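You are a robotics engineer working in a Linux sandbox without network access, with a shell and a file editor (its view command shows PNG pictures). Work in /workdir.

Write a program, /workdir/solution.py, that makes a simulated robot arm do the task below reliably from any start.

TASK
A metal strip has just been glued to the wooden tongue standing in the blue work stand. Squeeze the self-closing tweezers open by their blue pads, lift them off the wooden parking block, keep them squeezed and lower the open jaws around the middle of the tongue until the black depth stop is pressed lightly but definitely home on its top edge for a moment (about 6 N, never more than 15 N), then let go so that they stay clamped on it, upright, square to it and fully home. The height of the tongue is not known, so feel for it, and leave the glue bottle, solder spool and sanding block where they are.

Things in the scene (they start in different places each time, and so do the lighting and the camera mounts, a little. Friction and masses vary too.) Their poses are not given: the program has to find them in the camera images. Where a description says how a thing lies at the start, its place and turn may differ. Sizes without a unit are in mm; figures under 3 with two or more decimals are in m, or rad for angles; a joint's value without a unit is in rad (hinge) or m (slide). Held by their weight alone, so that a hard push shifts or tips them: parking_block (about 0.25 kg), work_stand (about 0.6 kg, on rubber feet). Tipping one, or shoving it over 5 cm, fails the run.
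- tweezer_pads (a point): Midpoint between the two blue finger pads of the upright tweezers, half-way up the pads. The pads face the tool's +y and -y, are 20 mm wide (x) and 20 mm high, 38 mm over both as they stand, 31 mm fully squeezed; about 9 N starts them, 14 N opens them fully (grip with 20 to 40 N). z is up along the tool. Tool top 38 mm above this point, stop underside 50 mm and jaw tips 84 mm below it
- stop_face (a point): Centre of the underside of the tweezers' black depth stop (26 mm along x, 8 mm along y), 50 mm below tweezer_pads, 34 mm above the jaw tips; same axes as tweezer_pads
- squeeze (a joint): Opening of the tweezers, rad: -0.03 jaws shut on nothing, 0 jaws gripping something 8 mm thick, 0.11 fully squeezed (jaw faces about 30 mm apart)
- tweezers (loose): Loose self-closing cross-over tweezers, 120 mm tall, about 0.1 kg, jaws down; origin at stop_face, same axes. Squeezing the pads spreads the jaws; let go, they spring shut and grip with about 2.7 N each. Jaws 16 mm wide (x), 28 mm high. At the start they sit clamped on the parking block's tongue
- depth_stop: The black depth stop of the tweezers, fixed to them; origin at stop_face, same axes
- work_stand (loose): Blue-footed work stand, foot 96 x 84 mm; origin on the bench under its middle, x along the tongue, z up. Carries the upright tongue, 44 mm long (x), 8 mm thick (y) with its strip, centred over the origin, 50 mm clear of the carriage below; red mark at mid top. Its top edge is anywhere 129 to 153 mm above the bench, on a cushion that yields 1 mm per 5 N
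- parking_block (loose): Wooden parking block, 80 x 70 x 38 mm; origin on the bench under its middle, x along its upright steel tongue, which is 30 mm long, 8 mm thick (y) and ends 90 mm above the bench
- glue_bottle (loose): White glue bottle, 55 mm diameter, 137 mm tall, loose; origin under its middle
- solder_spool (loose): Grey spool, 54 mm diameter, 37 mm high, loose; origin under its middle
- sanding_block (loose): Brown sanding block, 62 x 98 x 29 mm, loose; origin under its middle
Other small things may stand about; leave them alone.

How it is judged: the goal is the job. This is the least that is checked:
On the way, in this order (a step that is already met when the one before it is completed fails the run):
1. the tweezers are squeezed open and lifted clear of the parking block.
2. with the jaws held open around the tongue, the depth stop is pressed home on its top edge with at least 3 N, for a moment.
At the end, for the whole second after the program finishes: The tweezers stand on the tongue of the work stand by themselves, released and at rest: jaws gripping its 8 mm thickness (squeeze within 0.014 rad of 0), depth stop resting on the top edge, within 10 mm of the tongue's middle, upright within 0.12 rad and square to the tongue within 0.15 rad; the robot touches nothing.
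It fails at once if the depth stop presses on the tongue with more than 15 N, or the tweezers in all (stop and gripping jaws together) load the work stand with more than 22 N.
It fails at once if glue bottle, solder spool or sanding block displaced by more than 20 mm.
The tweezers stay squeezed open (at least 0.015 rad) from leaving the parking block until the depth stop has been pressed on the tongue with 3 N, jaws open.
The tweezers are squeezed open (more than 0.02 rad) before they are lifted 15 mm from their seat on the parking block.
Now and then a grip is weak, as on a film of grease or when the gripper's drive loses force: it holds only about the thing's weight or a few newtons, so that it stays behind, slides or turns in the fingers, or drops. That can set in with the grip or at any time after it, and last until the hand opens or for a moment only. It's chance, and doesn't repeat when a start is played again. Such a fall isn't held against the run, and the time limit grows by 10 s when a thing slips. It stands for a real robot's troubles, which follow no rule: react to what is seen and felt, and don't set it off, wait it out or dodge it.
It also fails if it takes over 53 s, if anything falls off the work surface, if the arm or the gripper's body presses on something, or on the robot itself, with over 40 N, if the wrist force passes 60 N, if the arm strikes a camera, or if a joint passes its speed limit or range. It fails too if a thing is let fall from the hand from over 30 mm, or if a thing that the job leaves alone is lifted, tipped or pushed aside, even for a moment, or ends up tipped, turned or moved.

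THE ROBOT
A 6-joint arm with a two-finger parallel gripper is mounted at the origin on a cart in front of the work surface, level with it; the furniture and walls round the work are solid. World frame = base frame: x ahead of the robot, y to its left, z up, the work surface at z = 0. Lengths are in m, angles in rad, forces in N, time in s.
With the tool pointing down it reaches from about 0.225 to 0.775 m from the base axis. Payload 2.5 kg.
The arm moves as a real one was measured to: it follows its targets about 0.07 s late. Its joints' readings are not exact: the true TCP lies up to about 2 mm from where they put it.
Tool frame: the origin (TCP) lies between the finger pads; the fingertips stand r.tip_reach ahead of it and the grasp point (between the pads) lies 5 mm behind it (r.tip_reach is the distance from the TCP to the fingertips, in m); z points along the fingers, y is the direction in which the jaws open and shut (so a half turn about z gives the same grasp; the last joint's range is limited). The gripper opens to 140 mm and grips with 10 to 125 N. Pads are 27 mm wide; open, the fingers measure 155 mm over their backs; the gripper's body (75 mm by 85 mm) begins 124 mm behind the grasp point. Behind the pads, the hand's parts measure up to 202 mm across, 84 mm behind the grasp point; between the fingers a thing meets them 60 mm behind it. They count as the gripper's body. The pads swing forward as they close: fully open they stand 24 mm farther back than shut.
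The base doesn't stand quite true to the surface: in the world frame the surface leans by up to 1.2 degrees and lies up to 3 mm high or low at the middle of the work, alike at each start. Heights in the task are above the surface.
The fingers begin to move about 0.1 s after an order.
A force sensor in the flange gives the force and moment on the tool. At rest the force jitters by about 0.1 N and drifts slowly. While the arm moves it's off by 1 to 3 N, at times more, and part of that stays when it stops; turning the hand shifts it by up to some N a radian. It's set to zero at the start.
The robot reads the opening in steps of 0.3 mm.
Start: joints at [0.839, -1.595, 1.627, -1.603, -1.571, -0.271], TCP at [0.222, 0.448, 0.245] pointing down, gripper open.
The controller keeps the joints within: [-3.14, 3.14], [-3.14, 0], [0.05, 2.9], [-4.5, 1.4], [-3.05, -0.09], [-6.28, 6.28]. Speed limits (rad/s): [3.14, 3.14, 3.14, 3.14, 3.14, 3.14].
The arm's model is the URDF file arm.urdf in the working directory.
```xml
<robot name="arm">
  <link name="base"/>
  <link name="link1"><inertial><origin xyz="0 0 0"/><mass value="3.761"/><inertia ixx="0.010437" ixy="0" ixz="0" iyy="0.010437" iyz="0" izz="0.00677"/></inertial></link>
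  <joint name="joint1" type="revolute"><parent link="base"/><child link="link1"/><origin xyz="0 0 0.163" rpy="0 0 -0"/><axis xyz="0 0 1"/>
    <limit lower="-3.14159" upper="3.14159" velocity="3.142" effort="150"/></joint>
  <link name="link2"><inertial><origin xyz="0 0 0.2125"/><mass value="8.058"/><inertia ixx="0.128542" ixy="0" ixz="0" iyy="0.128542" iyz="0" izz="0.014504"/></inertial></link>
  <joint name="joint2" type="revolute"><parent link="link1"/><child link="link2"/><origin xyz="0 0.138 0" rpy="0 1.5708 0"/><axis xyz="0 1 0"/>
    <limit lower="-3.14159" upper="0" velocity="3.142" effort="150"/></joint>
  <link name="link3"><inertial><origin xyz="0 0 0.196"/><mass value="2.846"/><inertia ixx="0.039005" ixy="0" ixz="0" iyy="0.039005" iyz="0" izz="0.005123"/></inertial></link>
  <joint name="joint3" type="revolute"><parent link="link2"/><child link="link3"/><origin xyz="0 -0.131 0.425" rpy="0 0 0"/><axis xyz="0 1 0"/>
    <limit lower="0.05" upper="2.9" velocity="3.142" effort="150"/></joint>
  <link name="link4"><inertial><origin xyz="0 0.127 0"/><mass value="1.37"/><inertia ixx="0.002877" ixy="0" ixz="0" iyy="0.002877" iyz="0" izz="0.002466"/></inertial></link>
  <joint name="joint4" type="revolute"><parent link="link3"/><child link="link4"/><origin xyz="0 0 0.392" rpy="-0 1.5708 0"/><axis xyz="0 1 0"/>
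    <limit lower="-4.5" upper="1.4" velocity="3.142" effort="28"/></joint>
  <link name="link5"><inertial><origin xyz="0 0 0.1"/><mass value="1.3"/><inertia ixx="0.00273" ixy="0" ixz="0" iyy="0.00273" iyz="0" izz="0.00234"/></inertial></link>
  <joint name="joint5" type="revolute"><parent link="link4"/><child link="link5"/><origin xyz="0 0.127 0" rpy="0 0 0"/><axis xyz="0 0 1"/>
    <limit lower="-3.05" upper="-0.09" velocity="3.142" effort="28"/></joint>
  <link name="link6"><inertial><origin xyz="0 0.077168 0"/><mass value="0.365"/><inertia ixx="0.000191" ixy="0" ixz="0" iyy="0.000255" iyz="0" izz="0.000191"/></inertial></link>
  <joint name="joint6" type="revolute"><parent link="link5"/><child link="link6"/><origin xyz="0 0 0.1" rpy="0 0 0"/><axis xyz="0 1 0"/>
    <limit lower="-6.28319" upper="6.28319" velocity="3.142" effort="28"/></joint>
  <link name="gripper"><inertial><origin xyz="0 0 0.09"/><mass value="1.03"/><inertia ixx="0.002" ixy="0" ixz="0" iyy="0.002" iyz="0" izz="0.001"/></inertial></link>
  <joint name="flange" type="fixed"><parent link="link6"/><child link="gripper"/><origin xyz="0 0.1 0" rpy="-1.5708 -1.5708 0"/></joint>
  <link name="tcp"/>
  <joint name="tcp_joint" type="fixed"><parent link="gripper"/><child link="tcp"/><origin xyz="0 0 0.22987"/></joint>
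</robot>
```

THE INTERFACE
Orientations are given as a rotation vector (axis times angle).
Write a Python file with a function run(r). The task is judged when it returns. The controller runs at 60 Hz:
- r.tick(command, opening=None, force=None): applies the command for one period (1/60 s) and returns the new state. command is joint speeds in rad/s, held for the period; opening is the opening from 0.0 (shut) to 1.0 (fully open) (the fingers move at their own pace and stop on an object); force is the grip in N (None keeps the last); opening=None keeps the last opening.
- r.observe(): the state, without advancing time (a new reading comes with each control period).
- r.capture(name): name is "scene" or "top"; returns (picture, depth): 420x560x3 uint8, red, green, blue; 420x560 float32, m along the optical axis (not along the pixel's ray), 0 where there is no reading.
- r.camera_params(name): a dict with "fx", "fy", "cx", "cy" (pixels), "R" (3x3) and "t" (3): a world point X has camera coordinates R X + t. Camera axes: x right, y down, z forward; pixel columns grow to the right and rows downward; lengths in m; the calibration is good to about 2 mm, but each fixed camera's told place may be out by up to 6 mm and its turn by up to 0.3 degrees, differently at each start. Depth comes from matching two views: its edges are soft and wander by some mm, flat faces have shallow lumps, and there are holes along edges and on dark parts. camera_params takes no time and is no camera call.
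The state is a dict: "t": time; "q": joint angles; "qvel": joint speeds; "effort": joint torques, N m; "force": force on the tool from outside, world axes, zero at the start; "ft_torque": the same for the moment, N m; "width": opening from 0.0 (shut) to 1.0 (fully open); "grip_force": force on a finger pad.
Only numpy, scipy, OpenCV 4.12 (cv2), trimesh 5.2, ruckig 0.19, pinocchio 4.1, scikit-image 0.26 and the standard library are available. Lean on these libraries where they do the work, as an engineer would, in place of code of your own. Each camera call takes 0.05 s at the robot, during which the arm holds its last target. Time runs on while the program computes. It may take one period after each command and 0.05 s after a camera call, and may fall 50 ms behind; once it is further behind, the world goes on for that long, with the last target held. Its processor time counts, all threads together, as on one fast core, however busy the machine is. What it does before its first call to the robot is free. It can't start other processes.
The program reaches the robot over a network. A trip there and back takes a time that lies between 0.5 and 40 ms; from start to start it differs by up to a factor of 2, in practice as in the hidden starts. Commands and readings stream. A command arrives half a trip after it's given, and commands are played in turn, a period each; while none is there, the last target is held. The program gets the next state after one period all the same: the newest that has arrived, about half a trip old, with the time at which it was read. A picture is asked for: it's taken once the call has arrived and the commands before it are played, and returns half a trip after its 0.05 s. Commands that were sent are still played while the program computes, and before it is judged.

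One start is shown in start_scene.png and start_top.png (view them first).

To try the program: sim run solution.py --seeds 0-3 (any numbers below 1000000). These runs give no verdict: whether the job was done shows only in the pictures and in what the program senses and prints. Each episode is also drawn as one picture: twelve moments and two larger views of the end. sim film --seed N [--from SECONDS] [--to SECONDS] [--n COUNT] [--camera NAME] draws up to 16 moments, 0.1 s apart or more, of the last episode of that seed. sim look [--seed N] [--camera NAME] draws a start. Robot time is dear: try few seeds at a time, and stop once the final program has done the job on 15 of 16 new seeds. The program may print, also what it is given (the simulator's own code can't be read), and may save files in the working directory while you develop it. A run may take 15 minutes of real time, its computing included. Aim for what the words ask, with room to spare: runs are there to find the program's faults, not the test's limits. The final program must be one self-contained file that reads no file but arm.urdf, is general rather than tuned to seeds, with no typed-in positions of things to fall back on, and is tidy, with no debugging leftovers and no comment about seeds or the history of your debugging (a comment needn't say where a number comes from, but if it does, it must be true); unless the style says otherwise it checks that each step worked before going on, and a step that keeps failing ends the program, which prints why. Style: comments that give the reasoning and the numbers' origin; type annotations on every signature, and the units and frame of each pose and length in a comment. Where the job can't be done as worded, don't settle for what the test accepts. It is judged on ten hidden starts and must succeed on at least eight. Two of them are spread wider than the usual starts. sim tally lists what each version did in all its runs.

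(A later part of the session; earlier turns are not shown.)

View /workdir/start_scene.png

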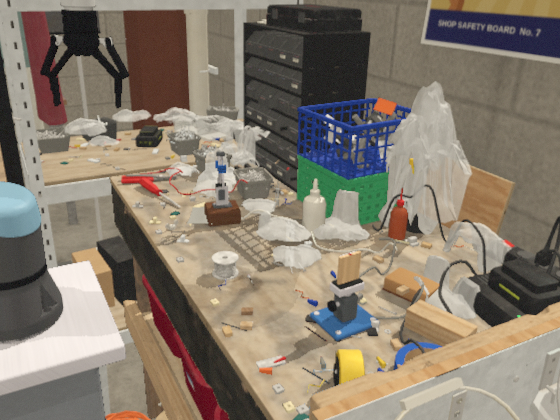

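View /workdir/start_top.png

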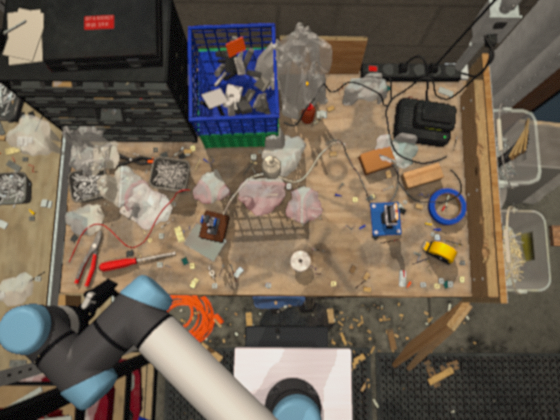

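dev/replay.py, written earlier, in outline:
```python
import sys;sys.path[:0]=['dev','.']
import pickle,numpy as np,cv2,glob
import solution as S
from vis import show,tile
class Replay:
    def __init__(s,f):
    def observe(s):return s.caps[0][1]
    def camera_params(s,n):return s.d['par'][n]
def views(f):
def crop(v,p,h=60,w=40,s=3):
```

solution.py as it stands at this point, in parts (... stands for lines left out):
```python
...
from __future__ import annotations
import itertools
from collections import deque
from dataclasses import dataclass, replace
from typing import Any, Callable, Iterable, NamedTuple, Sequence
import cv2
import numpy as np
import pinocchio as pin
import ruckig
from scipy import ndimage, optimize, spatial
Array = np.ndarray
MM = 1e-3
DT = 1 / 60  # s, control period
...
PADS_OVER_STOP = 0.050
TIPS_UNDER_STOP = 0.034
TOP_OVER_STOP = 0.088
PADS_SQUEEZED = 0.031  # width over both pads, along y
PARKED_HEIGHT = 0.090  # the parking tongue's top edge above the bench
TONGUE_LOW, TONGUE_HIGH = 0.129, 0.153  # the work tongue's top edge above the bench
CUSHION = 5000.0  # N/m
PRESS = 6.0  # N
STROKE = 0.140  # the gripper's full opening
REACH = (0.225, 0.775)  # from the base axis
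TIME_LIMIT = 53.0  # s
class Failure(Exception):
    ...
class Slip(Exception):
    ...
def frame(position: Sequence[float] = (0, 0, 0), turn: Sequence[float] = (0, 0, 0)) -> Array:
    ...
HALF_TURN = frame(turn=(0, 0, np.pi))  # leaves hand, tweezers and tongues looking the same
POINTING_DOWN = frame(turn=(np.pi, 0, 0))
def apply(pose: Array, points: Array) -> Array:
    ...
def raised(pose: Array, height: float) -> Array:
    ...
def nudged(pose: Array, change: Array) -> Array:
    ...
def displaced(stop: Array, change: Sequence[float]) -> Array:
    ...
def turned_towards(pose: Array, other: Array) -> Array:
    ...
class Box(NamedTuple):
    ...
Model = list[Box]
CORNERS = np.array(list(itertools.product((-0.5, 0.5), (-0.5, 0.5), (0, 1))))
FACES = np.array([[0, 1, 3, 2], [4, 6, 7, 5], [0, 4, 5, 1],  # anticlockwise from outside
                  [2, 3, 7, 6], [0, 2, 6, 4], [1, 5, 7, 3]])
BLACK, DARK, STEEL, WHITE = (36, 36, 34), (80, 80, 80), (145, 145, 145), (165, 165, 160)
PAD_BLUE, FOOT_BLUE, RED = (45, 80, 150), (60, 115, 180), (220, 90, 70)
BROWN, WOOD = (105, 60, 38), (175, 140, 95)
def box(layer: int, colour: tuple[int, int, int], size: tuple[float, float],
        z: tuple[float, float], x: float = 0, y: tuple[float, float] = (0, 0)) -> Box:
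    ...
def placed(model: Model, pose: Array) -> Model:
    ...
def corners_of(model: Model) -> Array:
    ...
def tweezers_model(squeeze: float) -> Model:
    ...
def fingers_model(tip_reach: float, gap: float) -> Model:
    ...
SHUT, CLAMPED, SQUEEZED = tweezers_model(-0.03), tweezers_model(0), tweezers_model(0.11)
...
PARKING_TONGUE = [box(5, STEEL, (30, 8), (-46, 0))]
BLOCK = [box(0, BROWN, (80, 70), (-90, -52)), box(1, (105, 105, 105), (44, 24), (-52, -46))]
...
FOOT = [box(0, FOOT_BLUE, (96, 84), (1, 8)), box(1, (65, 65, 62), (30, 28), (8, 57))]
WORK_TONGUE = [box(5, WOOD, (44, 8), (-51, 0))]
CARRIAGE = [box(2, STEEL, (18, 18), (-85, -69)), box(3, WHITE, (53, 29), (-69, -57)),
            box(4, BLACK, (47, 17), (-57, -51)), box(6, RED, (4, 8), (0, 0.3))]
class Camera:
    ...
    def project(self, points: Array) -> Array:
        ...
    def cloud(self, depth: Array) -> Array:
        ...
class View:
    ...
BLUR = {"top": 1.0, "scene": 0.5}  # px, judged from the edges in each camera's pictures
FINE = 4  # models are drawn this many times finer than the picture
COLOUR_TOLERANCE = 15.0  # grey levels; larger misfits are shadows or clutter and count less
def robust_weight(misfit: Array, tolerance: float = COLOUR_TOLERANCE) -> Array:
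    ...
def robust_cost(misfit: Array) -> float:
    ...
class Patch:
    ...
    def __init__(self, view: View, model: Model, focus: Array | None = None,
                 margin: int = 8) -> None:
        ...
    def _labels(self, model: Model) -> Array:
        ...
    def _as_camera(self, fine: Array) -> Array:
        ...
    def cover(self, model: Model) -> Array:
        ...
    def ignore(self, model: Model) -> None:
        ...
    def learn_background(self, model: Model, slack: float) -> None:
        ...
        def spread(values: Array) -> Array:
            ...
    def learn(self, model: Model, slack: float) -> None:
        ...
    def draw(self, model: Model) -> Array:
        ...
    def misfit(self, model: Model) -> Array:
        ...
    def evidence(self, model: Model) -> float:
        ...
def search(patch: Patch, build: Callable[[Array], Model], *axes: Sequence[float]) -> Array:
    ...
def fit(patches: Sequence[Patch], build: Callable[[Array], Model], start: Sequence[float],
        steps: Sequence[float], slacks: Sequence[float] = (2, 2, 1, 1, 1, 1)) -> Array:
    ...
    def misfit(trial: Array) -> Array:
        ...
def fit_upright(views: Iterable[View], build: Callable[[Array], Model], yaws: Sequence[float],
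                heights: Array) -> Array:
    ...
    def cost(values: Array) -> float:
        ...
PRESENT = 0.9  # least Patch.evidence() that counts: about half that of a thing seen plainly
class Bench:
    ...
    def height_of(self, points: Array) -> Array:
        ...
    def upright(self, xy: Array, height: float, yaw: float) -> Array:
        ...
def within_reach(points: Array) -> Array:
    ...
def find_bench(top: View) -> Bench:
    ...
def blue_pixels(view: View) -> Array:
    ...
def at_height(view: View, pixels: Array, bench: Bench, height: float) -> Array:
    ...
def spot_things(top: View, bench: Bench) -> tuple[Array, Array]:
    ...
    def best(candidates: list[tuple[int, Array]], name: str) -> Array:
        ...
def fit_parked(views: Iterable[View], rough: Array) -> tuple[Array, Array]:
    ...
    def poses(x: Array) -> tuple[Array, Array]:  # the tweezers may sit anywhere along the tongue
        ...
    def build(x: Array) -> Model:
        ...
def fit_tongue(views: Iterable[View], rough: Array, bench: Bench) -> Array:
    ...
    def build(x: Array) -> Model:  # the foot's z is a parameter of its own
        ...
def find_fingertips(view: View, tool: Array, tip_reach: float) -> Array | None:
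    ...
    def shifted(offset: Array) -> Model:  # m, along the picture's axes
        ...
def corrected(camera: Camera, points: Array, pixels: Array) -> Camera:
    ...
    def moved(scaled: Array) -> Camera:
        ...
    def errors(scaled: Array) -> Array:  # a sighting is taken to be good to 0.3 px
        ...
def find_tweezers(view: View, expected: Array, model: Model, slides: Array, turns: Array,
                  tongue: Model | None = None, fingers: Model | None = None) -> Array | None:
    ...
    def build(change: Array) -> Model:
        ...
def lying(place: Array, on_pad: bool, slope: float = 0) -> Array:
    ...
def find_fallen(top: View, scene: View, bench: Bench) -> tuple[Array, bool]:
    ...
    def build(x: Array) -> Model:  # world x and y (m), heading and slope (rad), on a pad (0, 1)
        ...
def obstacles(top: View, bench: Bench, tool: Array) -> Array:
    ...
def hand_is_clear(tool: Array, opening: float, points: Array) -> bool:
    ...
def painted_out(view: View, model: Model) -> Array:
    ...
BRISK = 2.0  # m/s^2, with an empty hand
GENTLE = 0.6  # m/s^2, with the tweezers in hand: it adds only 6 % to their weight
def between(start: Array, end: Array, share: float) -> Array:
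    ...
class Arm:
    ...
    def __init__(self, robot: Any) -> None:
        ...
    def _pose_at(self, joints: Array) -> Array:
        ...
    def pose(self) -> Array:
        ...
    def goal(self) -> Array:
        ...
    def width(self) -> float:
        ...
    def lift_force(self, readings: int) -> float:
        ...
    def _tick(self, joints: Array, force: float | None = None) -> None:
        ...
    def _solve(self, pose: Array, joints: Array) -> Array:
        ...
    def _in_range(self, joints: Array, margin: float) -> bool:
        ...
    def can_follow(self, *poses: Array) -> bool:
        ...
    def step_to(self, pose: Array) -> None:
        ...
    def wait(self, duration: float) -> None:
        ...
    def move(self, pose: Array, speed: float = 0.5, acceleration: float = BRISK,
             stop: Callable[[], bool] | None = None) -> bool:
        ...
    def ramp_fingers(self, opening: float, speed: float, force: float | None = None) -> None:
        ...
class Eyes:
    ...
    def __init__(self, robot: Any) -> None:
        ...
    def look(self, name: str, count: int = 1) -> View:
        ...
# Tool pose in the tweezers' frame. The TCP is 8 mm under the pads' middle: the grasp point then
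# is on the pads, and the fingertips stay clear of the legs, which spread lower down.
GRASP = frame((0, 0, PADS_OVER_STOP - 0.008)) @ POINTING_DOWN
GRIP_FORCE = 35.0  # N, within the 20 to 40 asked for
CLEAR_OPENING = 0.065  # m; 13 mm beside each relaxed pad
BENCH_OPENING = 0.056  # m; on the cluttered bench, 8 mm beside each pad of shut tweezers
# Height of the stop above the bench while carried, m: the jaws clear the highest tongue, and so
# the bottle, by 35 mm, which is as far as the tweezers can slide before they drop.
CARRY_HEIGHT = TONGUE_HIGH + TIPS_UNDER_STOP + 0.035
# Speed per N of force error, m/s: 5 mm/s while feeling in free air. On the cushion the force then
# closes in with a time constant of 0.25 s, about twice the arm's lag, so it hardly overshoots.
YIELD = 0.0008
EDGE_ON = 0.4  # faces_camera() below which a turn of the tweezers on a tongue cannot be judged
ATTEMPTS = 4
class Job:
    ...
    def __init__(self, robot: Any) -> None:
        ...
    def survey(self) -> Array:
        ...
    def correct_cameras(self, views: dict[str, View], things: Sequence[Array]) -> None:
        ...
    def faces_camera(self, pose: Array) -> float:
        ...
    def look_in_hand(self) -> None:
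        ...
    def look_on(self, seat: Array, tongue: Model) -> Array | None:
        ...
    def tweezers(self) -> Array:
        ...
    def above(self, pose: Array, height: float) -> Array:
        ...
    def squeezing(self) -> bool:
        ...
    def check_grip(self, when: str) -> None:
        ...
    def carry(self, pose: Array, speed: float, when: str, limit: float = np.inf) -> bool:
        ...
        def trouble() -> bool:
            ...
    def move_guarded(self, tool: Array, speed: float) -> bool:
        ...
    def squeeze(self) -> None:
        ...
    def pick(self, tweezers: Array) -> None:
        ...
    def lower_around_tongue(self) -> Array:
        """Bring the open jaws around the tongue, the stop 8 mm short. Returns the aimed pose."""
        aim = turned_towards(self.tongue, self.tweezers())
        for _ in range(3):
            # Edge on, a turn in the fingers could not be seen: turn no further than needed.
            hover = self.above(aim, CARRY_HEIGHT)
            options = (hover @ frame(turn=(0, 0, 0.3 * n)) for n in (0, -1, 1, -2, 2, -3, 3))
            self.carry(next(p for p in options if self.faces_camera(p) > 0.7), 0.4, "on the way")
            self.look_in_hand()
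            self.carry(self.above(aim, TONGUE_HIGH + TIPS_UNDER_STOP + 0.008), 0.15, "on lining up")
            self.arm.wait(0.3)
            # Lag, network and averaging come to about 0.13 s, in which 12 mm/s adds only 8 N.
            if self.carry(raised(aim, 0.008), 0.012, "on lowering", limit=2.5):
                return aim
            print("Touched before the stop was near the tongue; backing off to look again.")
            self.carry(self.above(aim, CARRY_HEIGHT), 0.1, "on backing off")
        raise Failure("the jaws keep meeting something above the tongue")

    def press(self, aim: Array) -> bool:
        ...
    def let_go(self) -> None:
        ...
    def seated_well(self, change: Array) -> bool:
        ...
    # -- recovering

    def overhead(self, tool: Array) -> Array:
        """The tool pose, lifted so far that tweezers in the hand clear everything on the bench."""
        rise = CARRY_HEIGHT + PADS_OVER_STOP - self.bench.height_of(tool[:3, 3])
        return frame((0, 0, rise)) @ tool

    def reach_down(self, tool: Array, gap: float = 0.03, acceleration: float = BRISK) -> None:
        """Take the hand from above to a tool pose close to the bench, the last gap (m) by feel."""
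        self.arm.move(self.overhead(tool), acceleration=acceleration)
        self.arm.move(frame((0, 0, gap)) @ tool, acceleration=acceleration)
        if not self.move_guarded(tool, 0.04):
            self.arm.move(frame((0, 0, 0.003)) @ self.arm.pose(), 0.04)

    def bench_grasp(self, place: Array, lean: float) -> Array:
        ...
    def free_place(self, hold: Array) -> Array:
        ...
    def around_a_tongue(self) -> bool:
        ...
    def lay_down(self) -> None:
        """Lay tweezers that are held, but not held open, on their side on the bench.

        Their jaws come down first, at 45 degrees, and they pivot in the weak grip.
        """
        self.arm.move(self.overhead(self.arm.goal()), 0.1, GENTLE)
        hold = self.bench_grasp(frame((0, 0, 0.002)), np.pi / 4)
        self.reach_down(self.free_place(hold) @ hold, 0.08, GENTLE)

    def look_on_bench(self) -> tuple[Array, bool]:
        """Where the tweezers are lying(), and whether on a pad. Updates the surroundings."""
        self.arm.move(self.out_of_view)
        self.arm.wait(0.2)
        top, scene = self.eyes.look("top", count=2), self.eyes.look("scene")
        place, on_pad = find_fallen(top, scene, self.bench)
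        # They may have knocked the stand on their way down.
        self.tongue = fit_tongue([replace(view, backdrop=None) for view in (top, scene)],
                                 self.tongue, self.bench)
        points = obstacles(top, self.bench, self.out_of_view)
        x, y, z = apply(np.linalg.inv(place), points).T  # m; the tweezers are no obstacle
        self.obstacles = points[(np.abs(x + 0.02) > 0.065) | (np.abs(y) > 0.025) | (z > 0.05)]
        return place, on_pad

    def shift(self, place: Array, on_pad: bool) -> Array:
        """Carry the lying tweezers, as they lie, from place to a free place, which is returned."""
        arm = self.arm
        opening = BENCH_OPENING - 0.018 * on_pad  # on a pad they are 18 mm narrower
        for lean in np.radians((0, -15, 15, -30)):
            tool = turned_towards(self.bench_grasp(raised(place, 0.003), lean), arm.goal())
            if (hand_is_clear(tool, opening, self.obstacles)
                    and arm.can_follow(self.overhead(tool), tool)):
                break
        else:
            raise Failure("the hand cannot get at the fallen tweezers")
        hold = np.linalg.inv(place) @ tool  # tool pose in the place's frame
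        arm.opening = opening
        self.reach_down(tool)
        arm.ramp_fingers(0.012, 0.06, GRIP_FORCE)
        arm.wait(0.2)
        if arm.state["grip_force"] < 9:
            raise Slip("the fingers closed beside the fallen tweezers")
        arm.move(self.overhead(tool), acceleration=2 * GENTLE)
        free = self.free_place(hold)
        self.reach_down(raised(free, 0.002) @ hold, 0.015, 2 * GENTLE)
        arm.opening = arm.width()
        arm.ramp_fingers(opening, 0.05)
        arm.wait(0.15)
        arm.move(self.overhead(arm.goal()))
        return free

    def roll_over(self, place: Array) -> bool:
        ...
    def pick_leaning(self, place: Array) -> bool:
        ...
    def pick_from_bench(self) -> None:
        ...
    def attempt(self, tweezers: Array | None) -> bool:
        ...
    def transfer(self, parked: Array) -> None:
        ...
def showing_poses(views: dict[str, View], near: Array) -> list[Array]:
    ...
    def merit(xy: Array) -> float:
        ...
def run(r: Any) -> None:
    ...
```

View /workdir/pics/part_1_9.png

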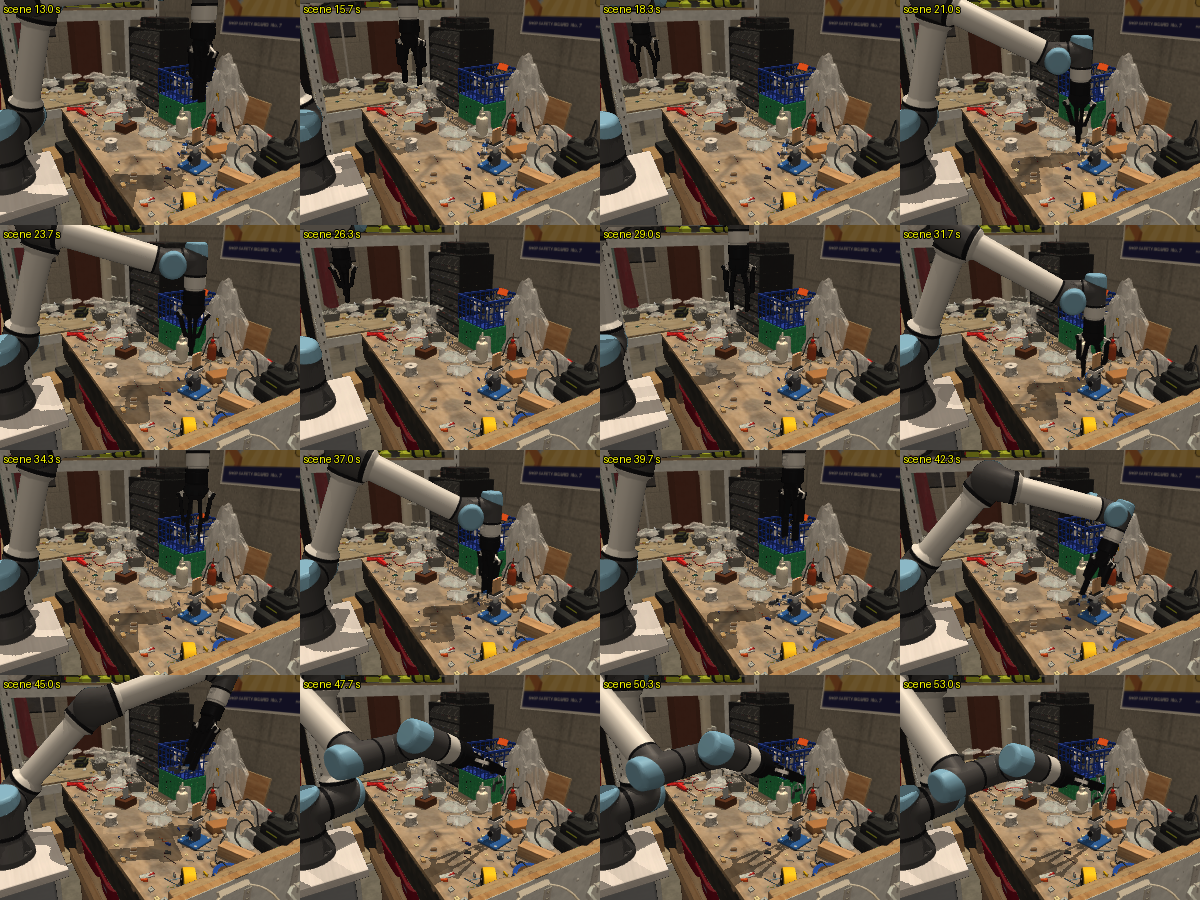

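```bash
cd /workdir; python3 - <<'E'
s=open('solution.py').read()
def rep(a,b):
    global s
    assert a in s,a
    s=s.replace(a,b)
rep('''        self.obstacles = points[(np.abs(x + 0.02) > 0.065) | (np.abs(y) > 0.025) | (z > 0.05)]
''','''        points = points[(np.abs(x + 0.02) > 0.065) | (np.abs(y) > 0.025) | (z > 0.05)]
        # The stand's foot is too low to tell from the bench by depth, but its place is known.
        foot = MM * np.array(list(itertools.product(range(-48, 49, 6), range(-42, 43, 6), [8])))
        self.obstacles = np.r_[points, apply(self.above(self.tongue, 0), foot)]
''')
rep('''        for lean in np.radians((0, -15, 15, -30)):
            tool = turned_towards(self.bench_grasp(raised(place, 0.003), lean), arm.goal())
''','''        # A grasp 12 mm higher (m) still catches their upper half, and clears the stand's foot.
        for rise, lean in itertools.product((0.003, 0.012), np.radians((0, -15, 15, -30))):
            tool = turned_towards(self.bench_grasp(raised(place, rise), lean), arm.goal())
''')
rep("# A grasp 12 mm higher (m) still catches their upper half, and clears the stand's foot.","# The higher of the two rises (m) clears the stand's foot and still catches the pads.")
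rep("gap: float = 0.03,","gap: float = 0.025,")
rep("if not self.move_guarded(tool, 0.04):","if not self.move_guarded(tool, 0.025):")
rep("self.reach_down(self.free_place(hold) @ hold, 0.08, GENTLE)","self.reach_down(self.free_place(hold) @ hold, 0.075, GENTLE)")
open('solution.py','w').write(s)
E
awk 'length>100' solution.py; wc solution.py; sim run solution.py --seeds 100-107 | grep -v drawn
```

```text
 1256  8092 65030 solution.py
seed 100: ran (25.03 s, 2.08 s of it while the program computed)
  peaks (forces smoothed over 0.04 s; joint_speed as a share of its limit): {'wrist_N': 6.26, 'joint_speed': 0.58}
  printed:
    Pressed home with 5.9 N.
    The tweezers stand on the tongue, seen 0.3 mm from its middle, 0.4 mm over its edge and leaning -0.01 rad.
seed 101: ran (26.39 s, 2.19 s of it while the program computed)
  peaks (forces smoothed over 0.04 s; joint_speed as a share of its limit): {'wrist_N': 5.2, 'joint_speed': 0.44}
  printed:
    Pressed home with 5.9 N.
    The tweezers stand on the tongue, seen -0.2 mm from its middle, 0.2 mm over its edge and leaning 0.01 rad.
seed 102: ran (23.55 s, 2.01 s of it while the program computed)
  peaks (forces smoothed over 0.04 s; joint_speed as a share of its limit): {'wrist_N': 5.67, 'joint_speed': 0.51}
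  printed:
    Pressed home with 6.1 N.
    The tweezers stand on the tongue, seen 0.4 mm from its middle, 0.3 mm over its edge and leaning -0.00 rad.
seed 103: ran (25.18 s, 2.33 s of it while the program computed)
  peaks (forces smoothed over 0.04 s; joint_speed as a share of its limit): {'wrist_N': 6.24, 'joint_speed': 0.4}
  printed:
    Pressed home with 5.9 N.
    The tweezers stand on the tongue, seen 0.8 mm from its middle, 0.8 mm over its edge and leaning -0.03 rad.
seed 104: ran (23.7 s, 2.03 s of it while the program computed)
  peaks (forces smoothed over 0.04 s; joint_speed as a share of its limit): {'wrist_N': 6.46, 'joint_speed': 0.64}
  printed:
    Pressed home with 5.8 N.
    The tweezers stand on the tongue, seen 0.0 mm from its middle, -0.2 mm over its edge and leaning -0.01 rad.
seed 105: ran (25.57 s, 1.9 s of it while the program computed)
  peaks (forces smoothed over 0.04 s; joint_speed as a share of its limit): {'wrist_N': 6.51, 'joint_speed': 0.42}
  printed:
    Pressed home with 5.9 N.
    The tweezers stand on the tongue, seen 0.7 mm from its middle, 0.5 mm over its edge and leaning -0.01 rad.
seed 106: ran (25.18 s, 1.94 s of it while the program computed)
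  peaks (forces smoothed over 0.04 s; joint_speed as a share of its limit): {'wrist_N': 6.22, 'joint_speed': 0.63}
  printed:
    Pressed home with 5.9 N.
    The tweezers stand on the tongue, seen 0.0 mm from its middle, 0.6 mm over its edge and leaning -0.01 rad.
seed 107: ran (26.52 s, 2.25 s of it while the program computed)
  peaks (forces smoothed over 0.04 s; joint_speed as a share of its limit): {'wrist_N': 4.31, 'joint_speed': 0.51}
  printed:
    Pressed home with 6.0 N.
    The tweezers stand on the tongue, seen 0.3 mm from its middle, -0.1 mm over its edge and leaning -0.02 rad.
8 run
```

```bash
cd /workdir; sim run solution.py --seeds 108-115; sim tally | tail -8
```

```text
seed 108: ran (26.1 s, 2.21 s of it while the program computed)
  peaks (forces smoothed over 0.04 s; joint_speed as a share of its limit): {'wrist_N': 5.57, 'joint_speed': 0.45}
  printed:
    Pressed home with 6.0 N.
    The tweezers stand on the tongue, seen 0.4 mm from its middle, 0.6 mm over its edge and leaning -0.01 rad.
seed 109: ran (26.32 s, 2.32 s of it while the program computed)
  peaks (forces smoothed over 0.04 s; joint_speed as a share of its limit): {'wrist_N': 5.55, 'joint_speed': 0.48}
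  printed:
    Pressed home with 6.0 N.
    The tweezers stand on the tongue, seen 0.5 mm from its middle, 0.4 mm over its edge and leaning -0.01 rad.
seed 110: ran (24.53 s, 2.19 s of it while the program computed)
  peaks (forces smoothed over 0.04 s; joint_speed as a share of its limit): {'wrist_N': 6.77, 'joint_speed': 0.47}
  printed:
    Pressed home with 6.0 N.
    The tweezers stand on the tongue, seen -0.2 mm from its middle, 0.5 mm over its edge and leaning -0.01 rad.
seed 111: ran (26.28 s, 2.13 s of it while the program computed)
  peaks (forces smoothed over 0.04 s; joint_speed as a share of its limit): {'wrist_N': 5.74, 'joint_speed': 0.43}
  printed:
    The tweezers are felt in the hand but not seen; going on by feel.
    Pressed home with 5.9 N.
    The tweezers stand on the tongue, seen 0.1 mm from its middle, 0.5 mm over its edge and leaning -0.01 rad.
seed 112: ran (24.69 s, 2.07 s of it while the program computed)
  peaks (forces smoothed over 0.04 s; joint_speed as a share of its limit): {'wrist_N': 6.36, 'joint_speed': 0.52}
  printed:
    Pressed home with 6.0 N.
    The tweezers stand on the tongue, seen 0.0 mm from its middle, -0.1 mm over its edge and leaning -0.01 rad.
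seed 113: ran (25.53 s, 2.08 s of it while the program computed)
  peaks (forces smoothed over 0.04 s; joint_speed as a share of its limit): {'wrist_N': 5.51, 'joint_speed': 0.58}
  printed:
    Pressed home with 5.9 N.
    The tweezers stand on the tongue, seen 0.0 mm from its middle, 0.3 mm over its edge and leaning -0.01 rad.
seed 114: ran (26.51 s, 2.6 s of it while the program computed)
  peaks (forces smoothed over 0.04 s; joint_speed as a share of its limit): {'wrist_N': 6.68, 'joint_speed': 0.43}
  printed:
    Pressed home with 5.9 N.
    The tweezers stand on the tongue, seen -0.3 mm from its middle, -0.1 mm over its edge and leaning -0.00 rad.
seed 115: ran (27.31 s, 2.25 s of it while the program computed)
  peaks (forces smoothed over 0.04 s; joint_speed as a share of its limit): {'wrist_N': 4.98, 'joint_speed': 0.44}
  printed:
    Pressed home with 6.0 N.
    The tweezers stand on the tongue, seen 0.4 mm from its middle, 0.6 mm over its edge and leaning -0.02 rad.
seed 108 drawn, picture: /workdir/pics/film_57_108.png
seed 109 drawn, picture: /workdir/pics/film_57_109.png
seed 110 drawn, picture: /workdir/pics/film_57_110.png
seed 111 drawn, picture: /workdir/pics/film_57_111.png
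seed 112 drawn, picture: /workdir/pics/film_57_112.png
seed 113 drawn, picture: /workdir/pics/film_57_113.png
seed 114 drawn, picture: /workdir/pics/film_57_114.png
seed 115 drawn, picture: /workdir/pics/film_57_115.png
8 run
version 7, dev/inj_run.py: 4 runs, on seeds 5-8; peak wrist force 6 N, highest fall 146 mm, largest shift of a thing to be left alone 1 mm
version 8, dev/inj_run.py: 4 runs, on seeds 5-8; peak wrist force 7 N, highest fall 151 mm, largest shift of a thing to be left alone 0 mm
version 9, dev/inj_run.py: 4 runs, on seeds 6-9; peak wrist force 6 N, highest fall 160 mm, largest shift of a thing to be left alone 0 mm
version 10, dev/inj_run.py: 1 runs, on seeds 3; peak wrist force 7 N, highest fall 1 mm, largest shift of a thing to be left alone 0 mm
version 11, dev/inj_run.py: 4 runs, on seeds 7-10; peak wrist force 11 N, highest fall 160 mm, largest shift of a thing to be left alone 1 mm
version 12, dev/inj_run.py: 1 runs, on seeds 9; peak wrist force 8 N, highest fall 131 mm, largest shift of a thing to be left alone 0 mm
version 13, dev/inj_run.py: 3 runs, on seeds 0-2; peak wrist force 32 N, highest fall 138 mm, largest shift of a thing to be left alone 0 mm
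version 14, solution.py as it stands: 16 runs, on seeds 100-115; peak wrist force 7 N, highest fall 0 mm, largest shift of a thing to be left alone 0 mm
```

```bash
cd /workdir; python3 - <<'E'
import cv2,glob,numpy as np
t=[]
for s in range(100,116):
    im=cv2.imread(sorted(glob.glob(f'pics/film_*_{s}.png'))[-1]);c=im[675+110:675+380,600+170:600+440]
    c=cv2.resize(np.clip(c*1.5,0,255).astype(np.uint8),None,fx=1.7,fy=1.7,interpolation=cv2.INTER_CUBIC);cv2.putText(c,str(s),(5,20),0,.7,(0,255,255),2);t.append(c)
cv2.imwrite('a.png',np.vstack([np.hstack(t[i:i+4]) for i in range(0,16,4)]))
E
cat > dev/t11.py <<'E'
import sys;sys.path[:0]=['dev','.']
from replay import *
class Fake(Replay):
    def __init__(s,f):
        super().__init__(f);s.st=dict(s.caps[0][1]);s.k=0
    def observe(s):return s.st
    def tick(s,c,o,f):
        w=max(o,30.4/140) if o>.05 else o
        s.st=dict(s.st,q=s.st['q']+c/60,t=s.st['t']+1/60,width=w,grip_force=35.*(w>o));return s.st
    def capture(s,n):
        while s.caps[s.k][2]!=n:s.k+=1
        s.k+=1;return s.caps[s.k-1][3]
for f in('data/run_1799216110.551.pkl','data/run_1799216109.164.pkl','data/run_1799216072.563.pkl'):
    r=Fake(f);j=S.Job(r);j.survey();r.k=[i for i,c in enumerate(r.caps) if c[2]=='top' and i>9][0];t=r.st['t']
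    try:j.pick_from_bench();print('picked',round(r.st['t']-t,1),j.tweezers()[:3,2].round(2))
    except (S.Failure,S.Slip) as e:print(e)
E
python3 dev/t11.py
```

View /workdir/a.png

```text
the move leaves the arm's range
picked 21.6 [ 0.   -0.01  1.  ]
the hand cannot get at the fallen tweezers
```

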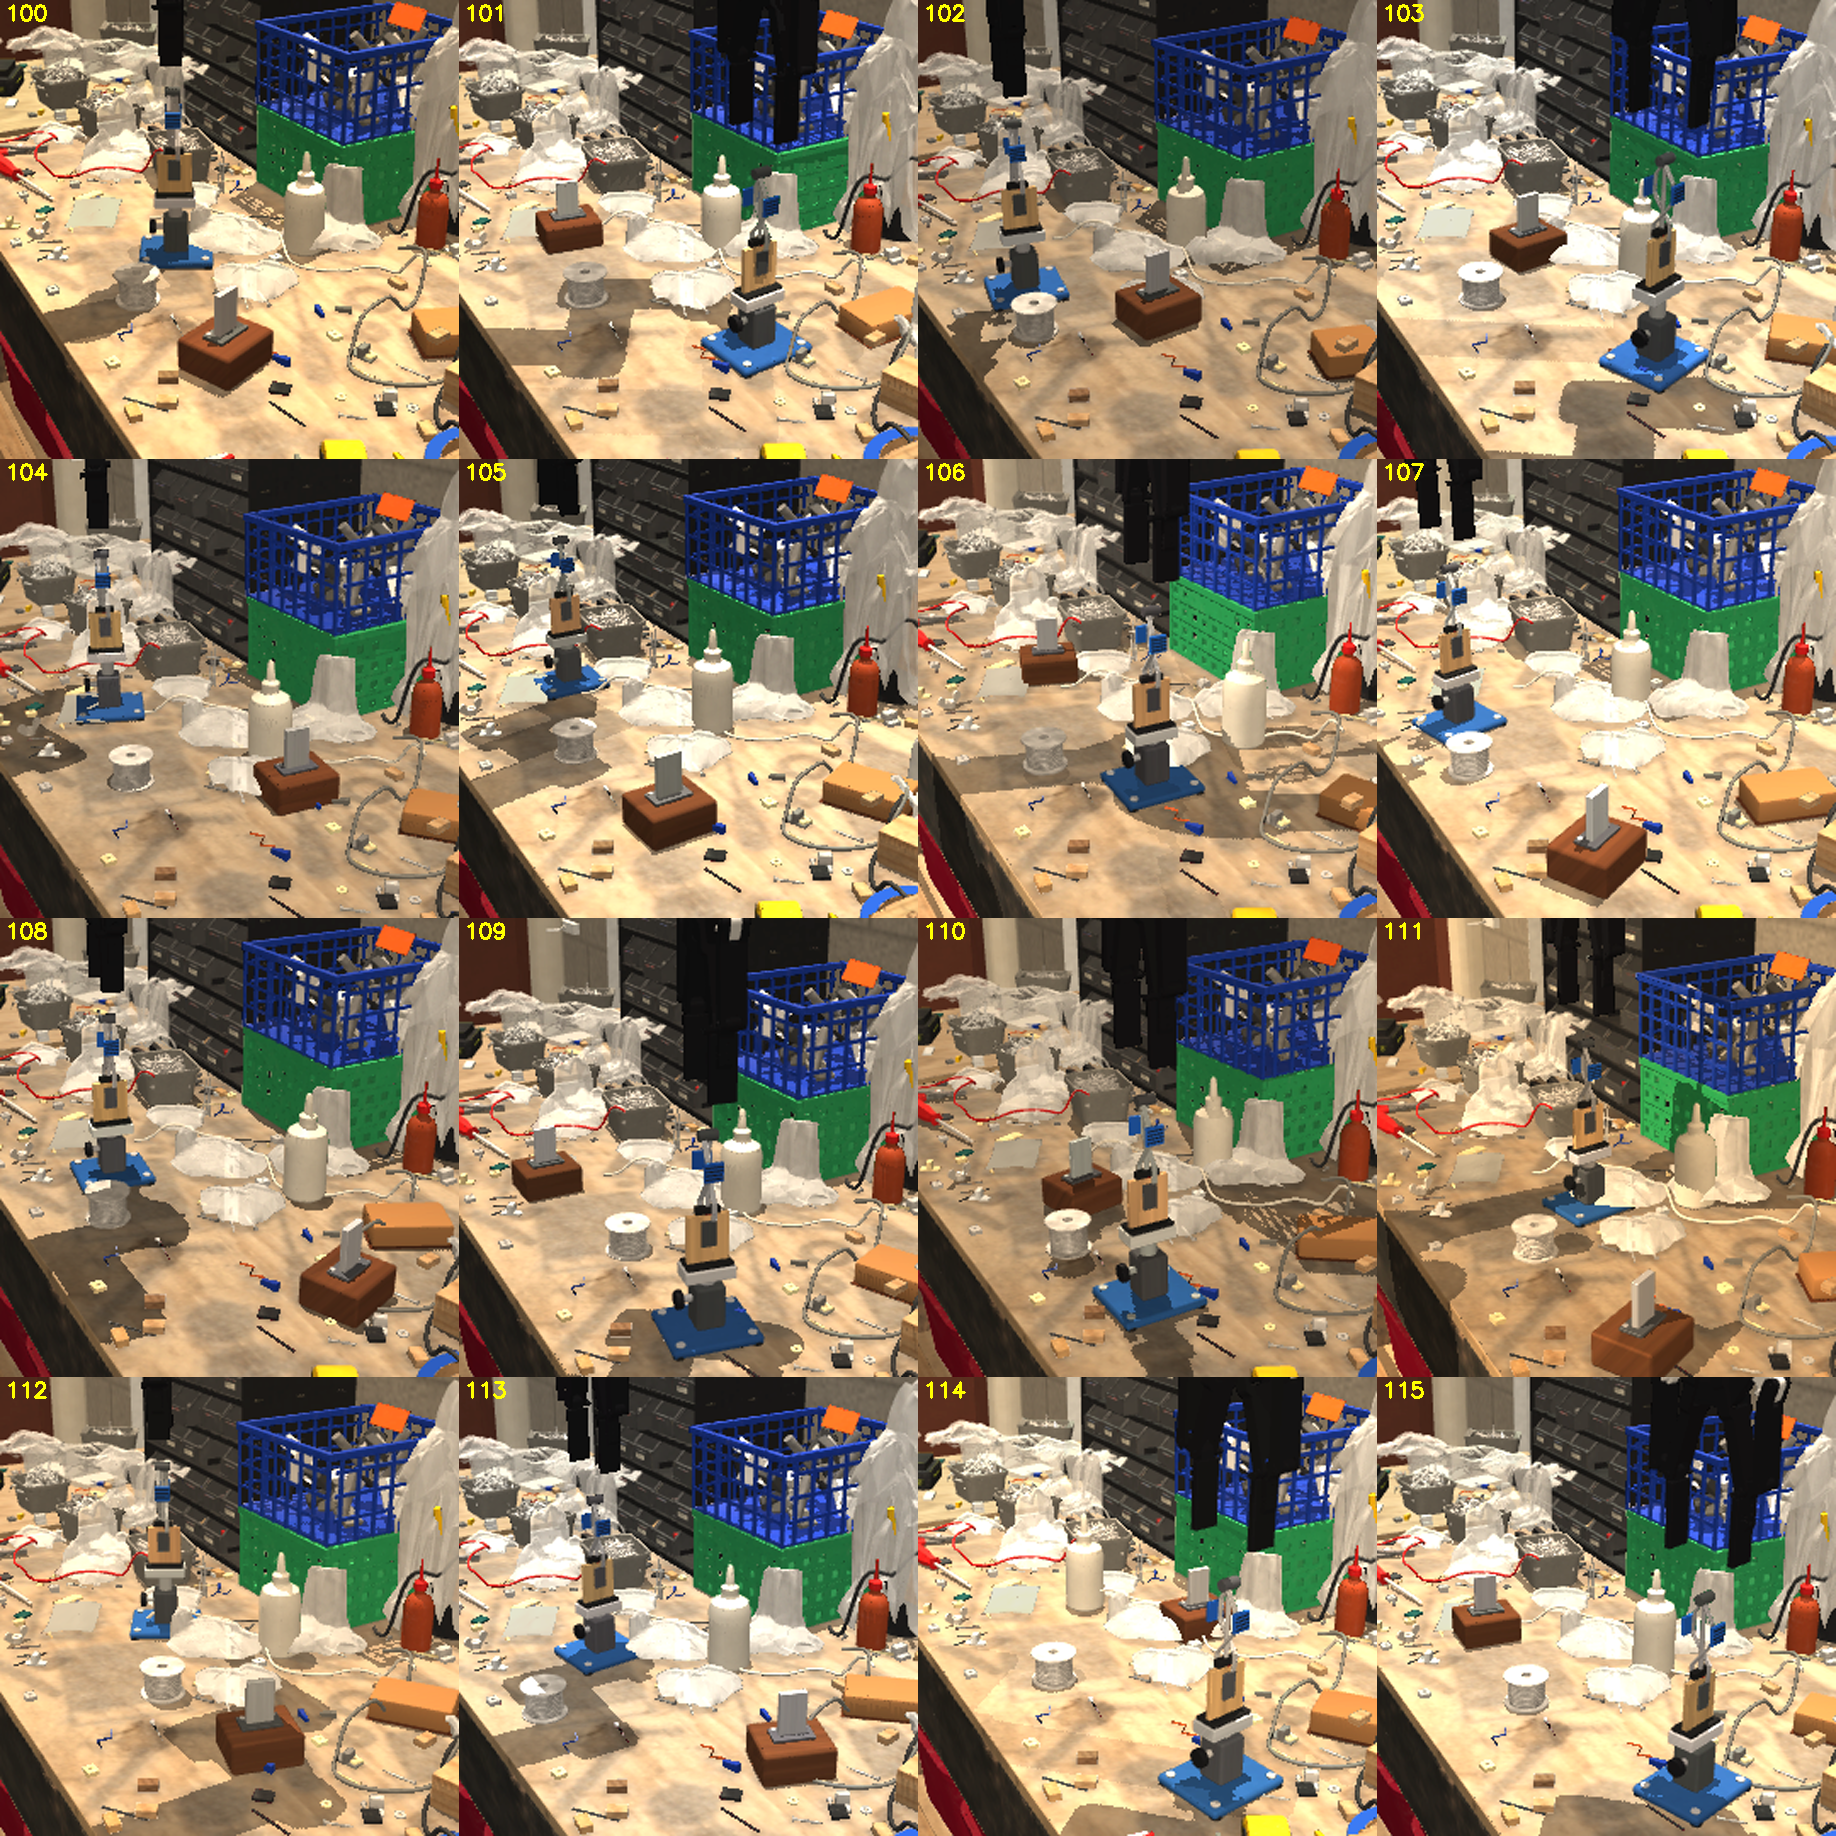

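```bash
cd /workdir; sed -i 's/except (S.Failure,S.Slip) as e:print(e)/except (S.Failure,S.Slip) as e:import traceback;print(e,[x.name for x in traceback.extract_tb(e.__traceback__)],j.arm.target.round(2),j.arm.goal()[:3,3])/' dev/t11.py; python3 dev/t11.py
```

```text
the move leaves the arm's range ['<module>', 'pick_from_bench', 'look_on_bench', 'move', 'step_to'] [ 0.7  -1.68  1.7  -1.59 -1.57 -6.25] [0.25315321 0.38862242 0.24913828]
picked 21.6 [ 0.   -0.01  1.  ]
the hand cannot get at the fallen tweezers ['<module>', 'pick_from_bench', 'shift'] [ 0.84 -1.59  1.63 -1.6  -1.57 -0.27] [0.2223287  0.44785879 0.24519272]
```

```bash
cd /workdir; python3 - <<'E'
s=open('solution.py').read()
def rep(a,b):
    global s
    assert a in s,a
    s=s.replace(a,b)
rep("        self.arm.move(self.out_of_view)\n","        self.arm.move(turned_towards(self.out_of_view, self.arm.goal()))\n")
rep("by 35 mm, which is as far as the tweezers can slide before they drop.","by 35 mm, a little more than the tweezers can slide before they drop.")
rep("# Edge on, a turn in the fingers could not be seen: turn no further than needed.","# Edge on, a turn in the fingers could not be seen, so face the camera well enough.")
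open('solution.py','w').write(s)
E
python3 dev/t11.py && sim run solution.py --seeds 200-215 | grep -v drawn; sim tally | tail -2
```

```text
the hand cannot get at the fallen tweezers ['<module>', 'pick_from_bench', 'shift'] [ 0.84 -1.59  1.63 -1.6  -1.57 -0.27] [0.2223287  0.44785879 0.24519272]
picked 22.1 [ 0.   -0.01  1.  ]
the hand cannot get at the fallen tweezers ['<module>', 'pick_from_bench', 'shift'] [ 0.84 -1.59  1.63 -1.6  -1.57 -0.27] [0.2223287  0.44785879 0.24519272]
seed 200: ran (23.92 s, 1.99 s of it while the program computed)
  peaks (forces smoothed over 0.04 s; joint_speed as a share of its limit): {'wrist_N': 6.33, 'joint_speed': 0.44}
  printed:
    Pressed home with 5.9 N.
    The tweezers stand on the tongue, seen -0.0 mm from its middle, 0.5 mm over its edge and leaning 0.00 rad.
seed 201: ran (26.73 s, 2.08 s of it while the program computed)
  peaks (forces smoothed over 0.04 s; joint_speed as a share of its limit): {'wrist_N': 5.75, 'joint_speed': 0.41}
  printed:
    Pressed home with 6.0 N.
    The tweezers stand on the tongue, seen 0.5 mm from its middle, 0.1 mm over its edge and leaning -0.00 rad.
seed 202: ran (24.42 s, 1.77 s of it while the program computed)
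  peaks (forces smoothed over 0.04 s; joint_speed as a share of its limit): {'wrist_N': 7.08, 'joint_speed': 0.6}
  printed:
    Pressed home with 6.0 N.
    The tweezers stand on the tongue, seen 0.1 mm from its middle, -0.4 mm over its edge and leaning 0.00 rad.
seed 203: ran (24.57 s, 2.0 s of it while the program computed)
  peaks (forces smoothed over 0.04 s; joint_speed as a share of its limit): {'wrist_N': 5.43, 'joint_speed': 0.5}
  printed:
    The tweezers are felt in the hand but not seen; going on by feel.
    Pressed home with 5.8 N.
    The tweezers stand on the tongue, seen -0.4 mm from its middle, 0.1 mm over its edge and leaning 0.01 rad.
seed 204: ran (25.14 s, 2.05 s of it while the program computed)
  peaks (forces smoothed over 0.04 s; joint_speed as a share of its limit): {'wrist_N': 6.07, 'joint_speed': 0.43}
  printed:
    Pressed home with 6.0 N.
    The tweezers stand on the tongue, seen 0.9 mm from its middle, -0.1 mm over its edge and leaning -0.01 rad.
seed 205: ran (24.27 s, 2.06 s of it while the program computed)
  peaks (forces smoothed over 0.04 s; joint_speed as a share of its limit): {'wrist_N': 5.93, 'joint_speed': 0.61}
  printed:
    Pressed home with 6.0 N.
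    The tweezers stand on the tongue, seen -0.0 mm from its middle, 0.1 mm over its edge and leaning -0.00 rad.
seed 206: ran (25.96 s, 2.05 s of it while the program computed)
  peaks (forces smoothed over 0.04 s; joint_speed as a share of its limit): {'wrist_N': 6.37, 'joint_speed': 0.49}
  printed:
    Pressed home with 5.9 N.
    The tweezers stand on the tongue, seen 0.5 mm from its middle, -0.9 mm over its edge and leaning 0.00 rad.
seed 207: ran (24.65 s, 2.2 s of it while the program computed)
  peaks (forces smoothed over 0.04 s; joint_speed as a share of its limit): {'wrist_N': 5.2, 'joint_speed': 0.5}
  printed:
    Pressed home with 5.8 N.
    The tweezers stand on the tongue, seen -0.0 mm from its middle, -0.1 mm over its edge and leaning 0.01 rad.
seed 208: ran (25.57 s, 1.97 s of it while the program computed)
  peaks (forces smoothed over 0.04 s; joint_speed as a share of its limit): {'wrist_N': 5.32, 'joint_speed': 0.44}
  printed:
    Pressed home with 5.9 N.
    The tweezers stand on the tongue, seen 0.1 mm from its middle, 0.5 mm over its edge and leaning -0.00 rad.
seed 209: ran (25.72 s, 2.23 s of it while the program computed)
  peaks (forces smoothed over 0.04 s; joint_speed as a share of its limit): {'wrist_N': 5.74, 'joint_speed': 0.37}
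  printed:
    Pressed home with 6.0 N.
    The tweezers stand on the tongue, seen 0.3 mm from its middle, 0.6 mm over its edge and leaning 0.00 rad.
seed 210: ran (25.25 s, 2.52 s of it while the program computed)
  peaks (forces smoothed over 0.04 s; joint_speed as a share of its limit): {'wrist_N': 5.84, 'joint_speed': 0.49}
  printed:
    Pressed home with 6.0 N.
    The tweezers stand on the tongue, seen -0.2 mm from its middle, 0.7 mm over its edge and leaning -0.00 rad.
seed 211: ran (24.07 s, 1.97 s of it while the program computed)
  peaks (forces smoothed over 0.04 s; joint_speed as a share of its limit): {'wrist_N': 5.39, 'joint_speed': 0.58}
  printed:
    Pressed home with 6.0 N.
    The tweezers stand on the tongue, seen 0.0 mm from its middle, -0.3 mm over its edge and leaning -0.01 rad.
seed 212: ran (25.02 s, 2.27 s of it while the program computed)
  peaks (forces smoothed over 0.04 s; joint_speed as a share of its limit): {'wrist_N': 6.01, 'joint_speed': 0.52}
  printed:
    Pressed home with 5.8 N.
    The tweezers stand on the tongue, seen -1.2 mm from its middle, 0.4 mm over its edge and leaning -0.01 rad.
seed 213: ran (24.62 s, 1.96 s of it while the program computed)
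  peaks (forces smoothed over 0.04 s; joint_speed as a share of its limit): {'wrist_N': 5.99, 'joint_speed': 0.66}
  printed:
    Pressed home with 6.1 N.
    The tweezers stand on the tongue, seen -0.1 mm from its middle, 0.4 mm over its edge and leaning -0.01 rad.
seed 214: ran (24.17 s, 2.04 s of it while the program computed)
  peaks (forces smoothed over 0.04 s; joint_speed as a share of its limit): {'wrist_N': 6.49, 'joint_speed': 0.49}
  printed:
    Pressed home with 5.8 N.
    The tweezers stand on the tongue, seen 0.0 mm from its middle, -0.0 mm over its edge and leaning -0.01 rad.
seed 215: ran (24.81 s, 2.12 s of it while the program computed)
  peaks (forces smoothed over 0.04 s; joint_speed as a share of its limit): {'wrist_N': 5.51, 'joint_speed': 0.45}
  printed:
    Pressed home with 6.1 N.
    The tweezers stand on the tongue, seen 1.8 mm from its middle, -0.2 mm over its edge and leaning -0.01 rad.
16 run
version 14, solution.py: 16 runs, on seeds 100-115; peak wrist force 7 N, highest fall 0 mm, largest shift of a thing to be left alone 0 mm
version 15, solution.py as it stands: 16 runs, on seeds 200-215; peak wrist force 7 N, highest fall 0 mm, largest shift of a thing to be left alone 0 mm
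```

```bash
cd /workdir; python3 - <<'E'
import cv2,glob,numpy as np
t=[]
for s in range(200,216):
    im=cv2.imread(sorted(glob.glob(f'pics/film_*_{s}.png'))[-1]);c=im[675+110:675+380,600+170:600+440]
    c=cv2.resize(np.clip(c*1.5,0,255).astype(np.uint8),None,fx=1.5,fy=1.5,interpolation=cv2.INTER_CUBIC);cv2.putText(c,str(s),(5,20),0,.7,(0,255,255),2);t.append(c)
cv2.imwrite('a.png',np.vstack([np.hstack(t[i:i+4]) for i in range(0,16,4)]))
import ast
for n in ast.walk(ast.parse(open('solution.py').read())):
    if isinstance(n,ast.FunctionDef) and (n.returns is None or any(a.annotation is None and a.arg!='self' for a in n.args.args)):print('unannotated',n.name)
E
grep -n -i "seed\|debug\|pickle\|open(" solution.py
```

View /workdir/a.png

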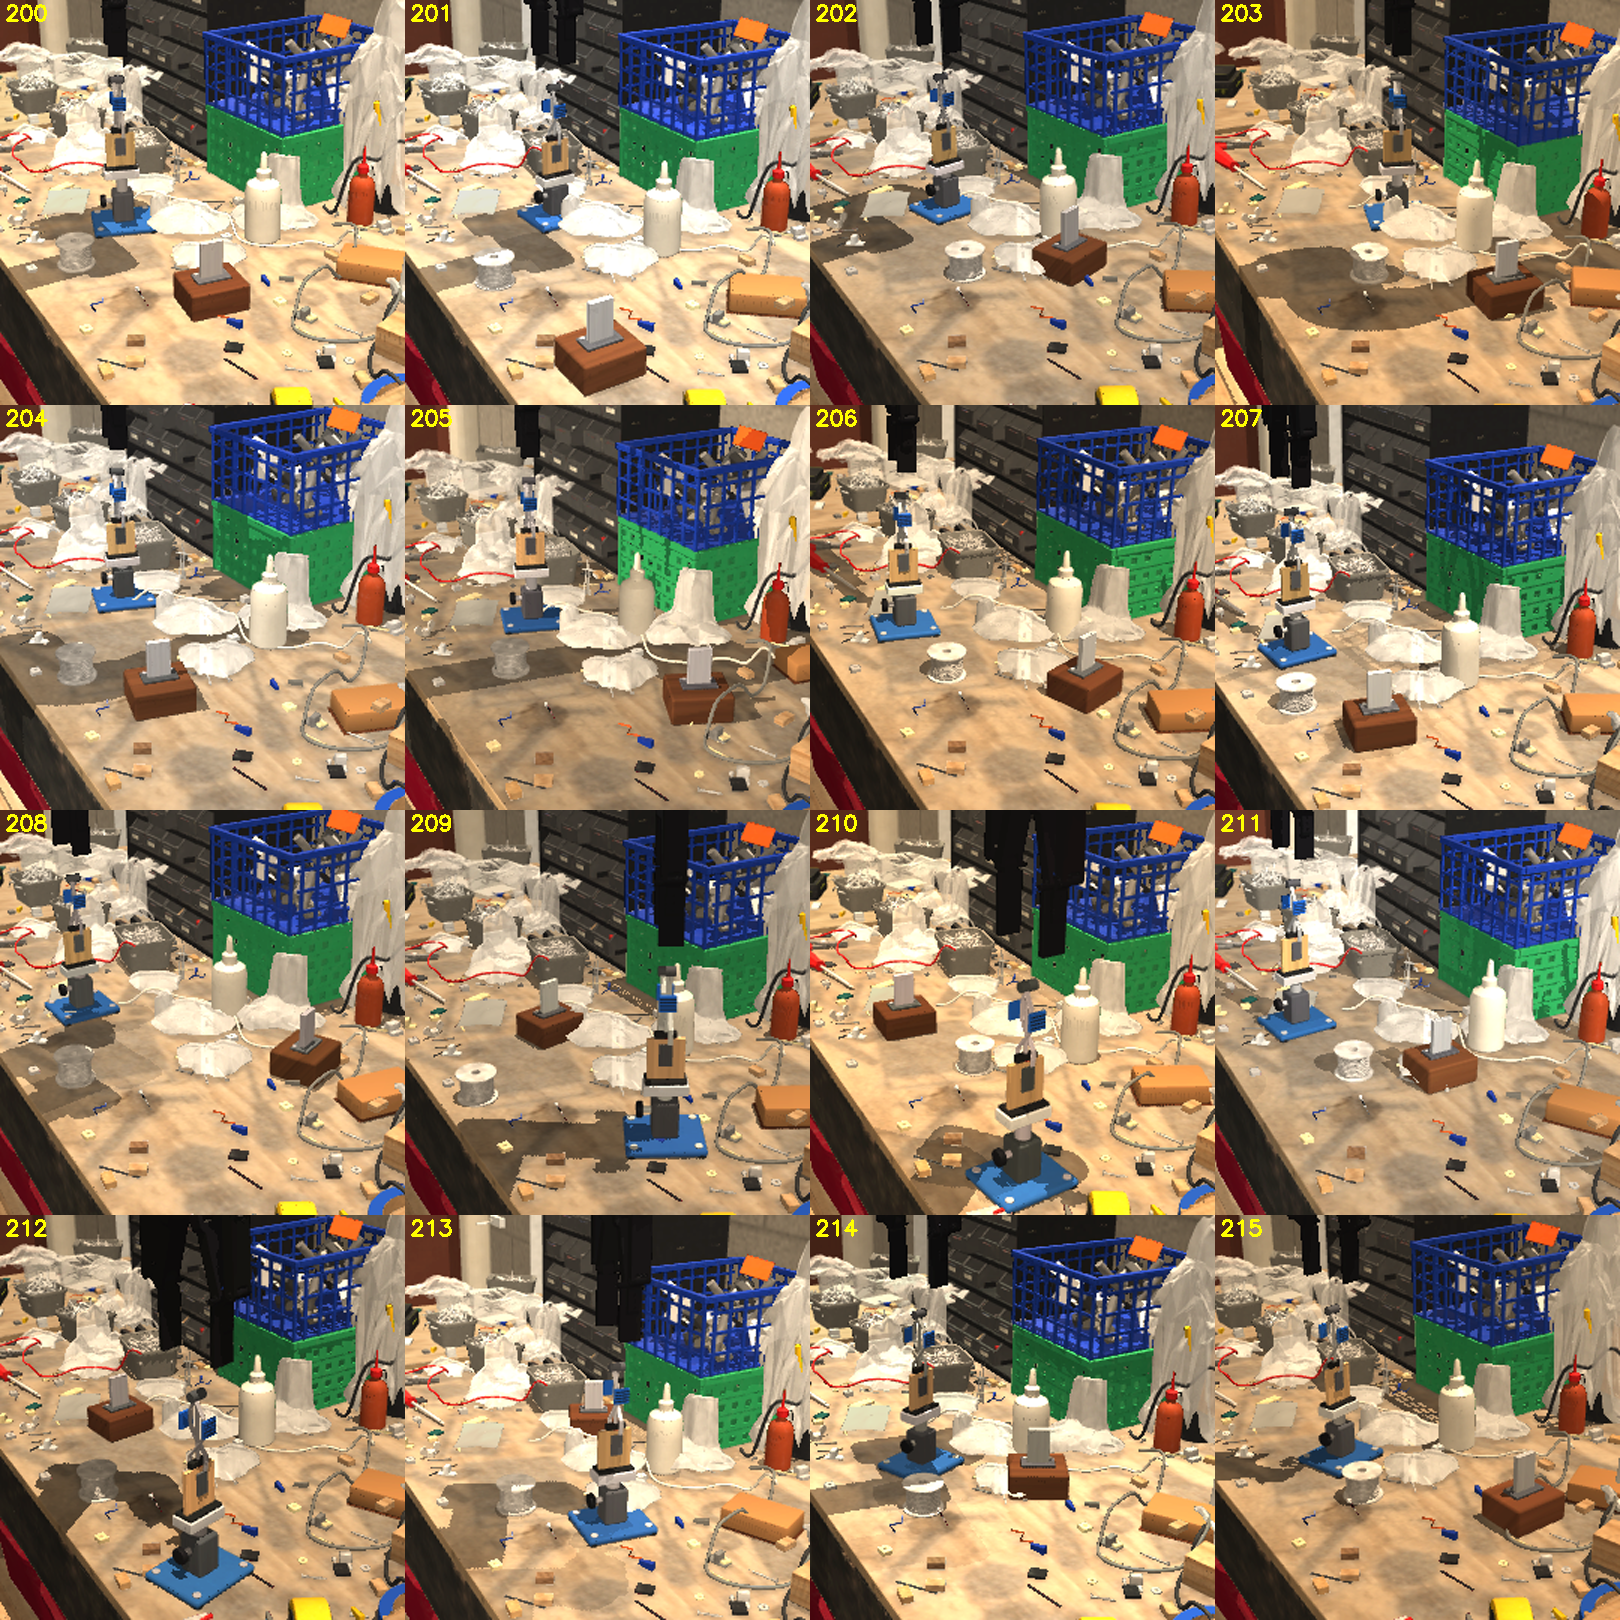

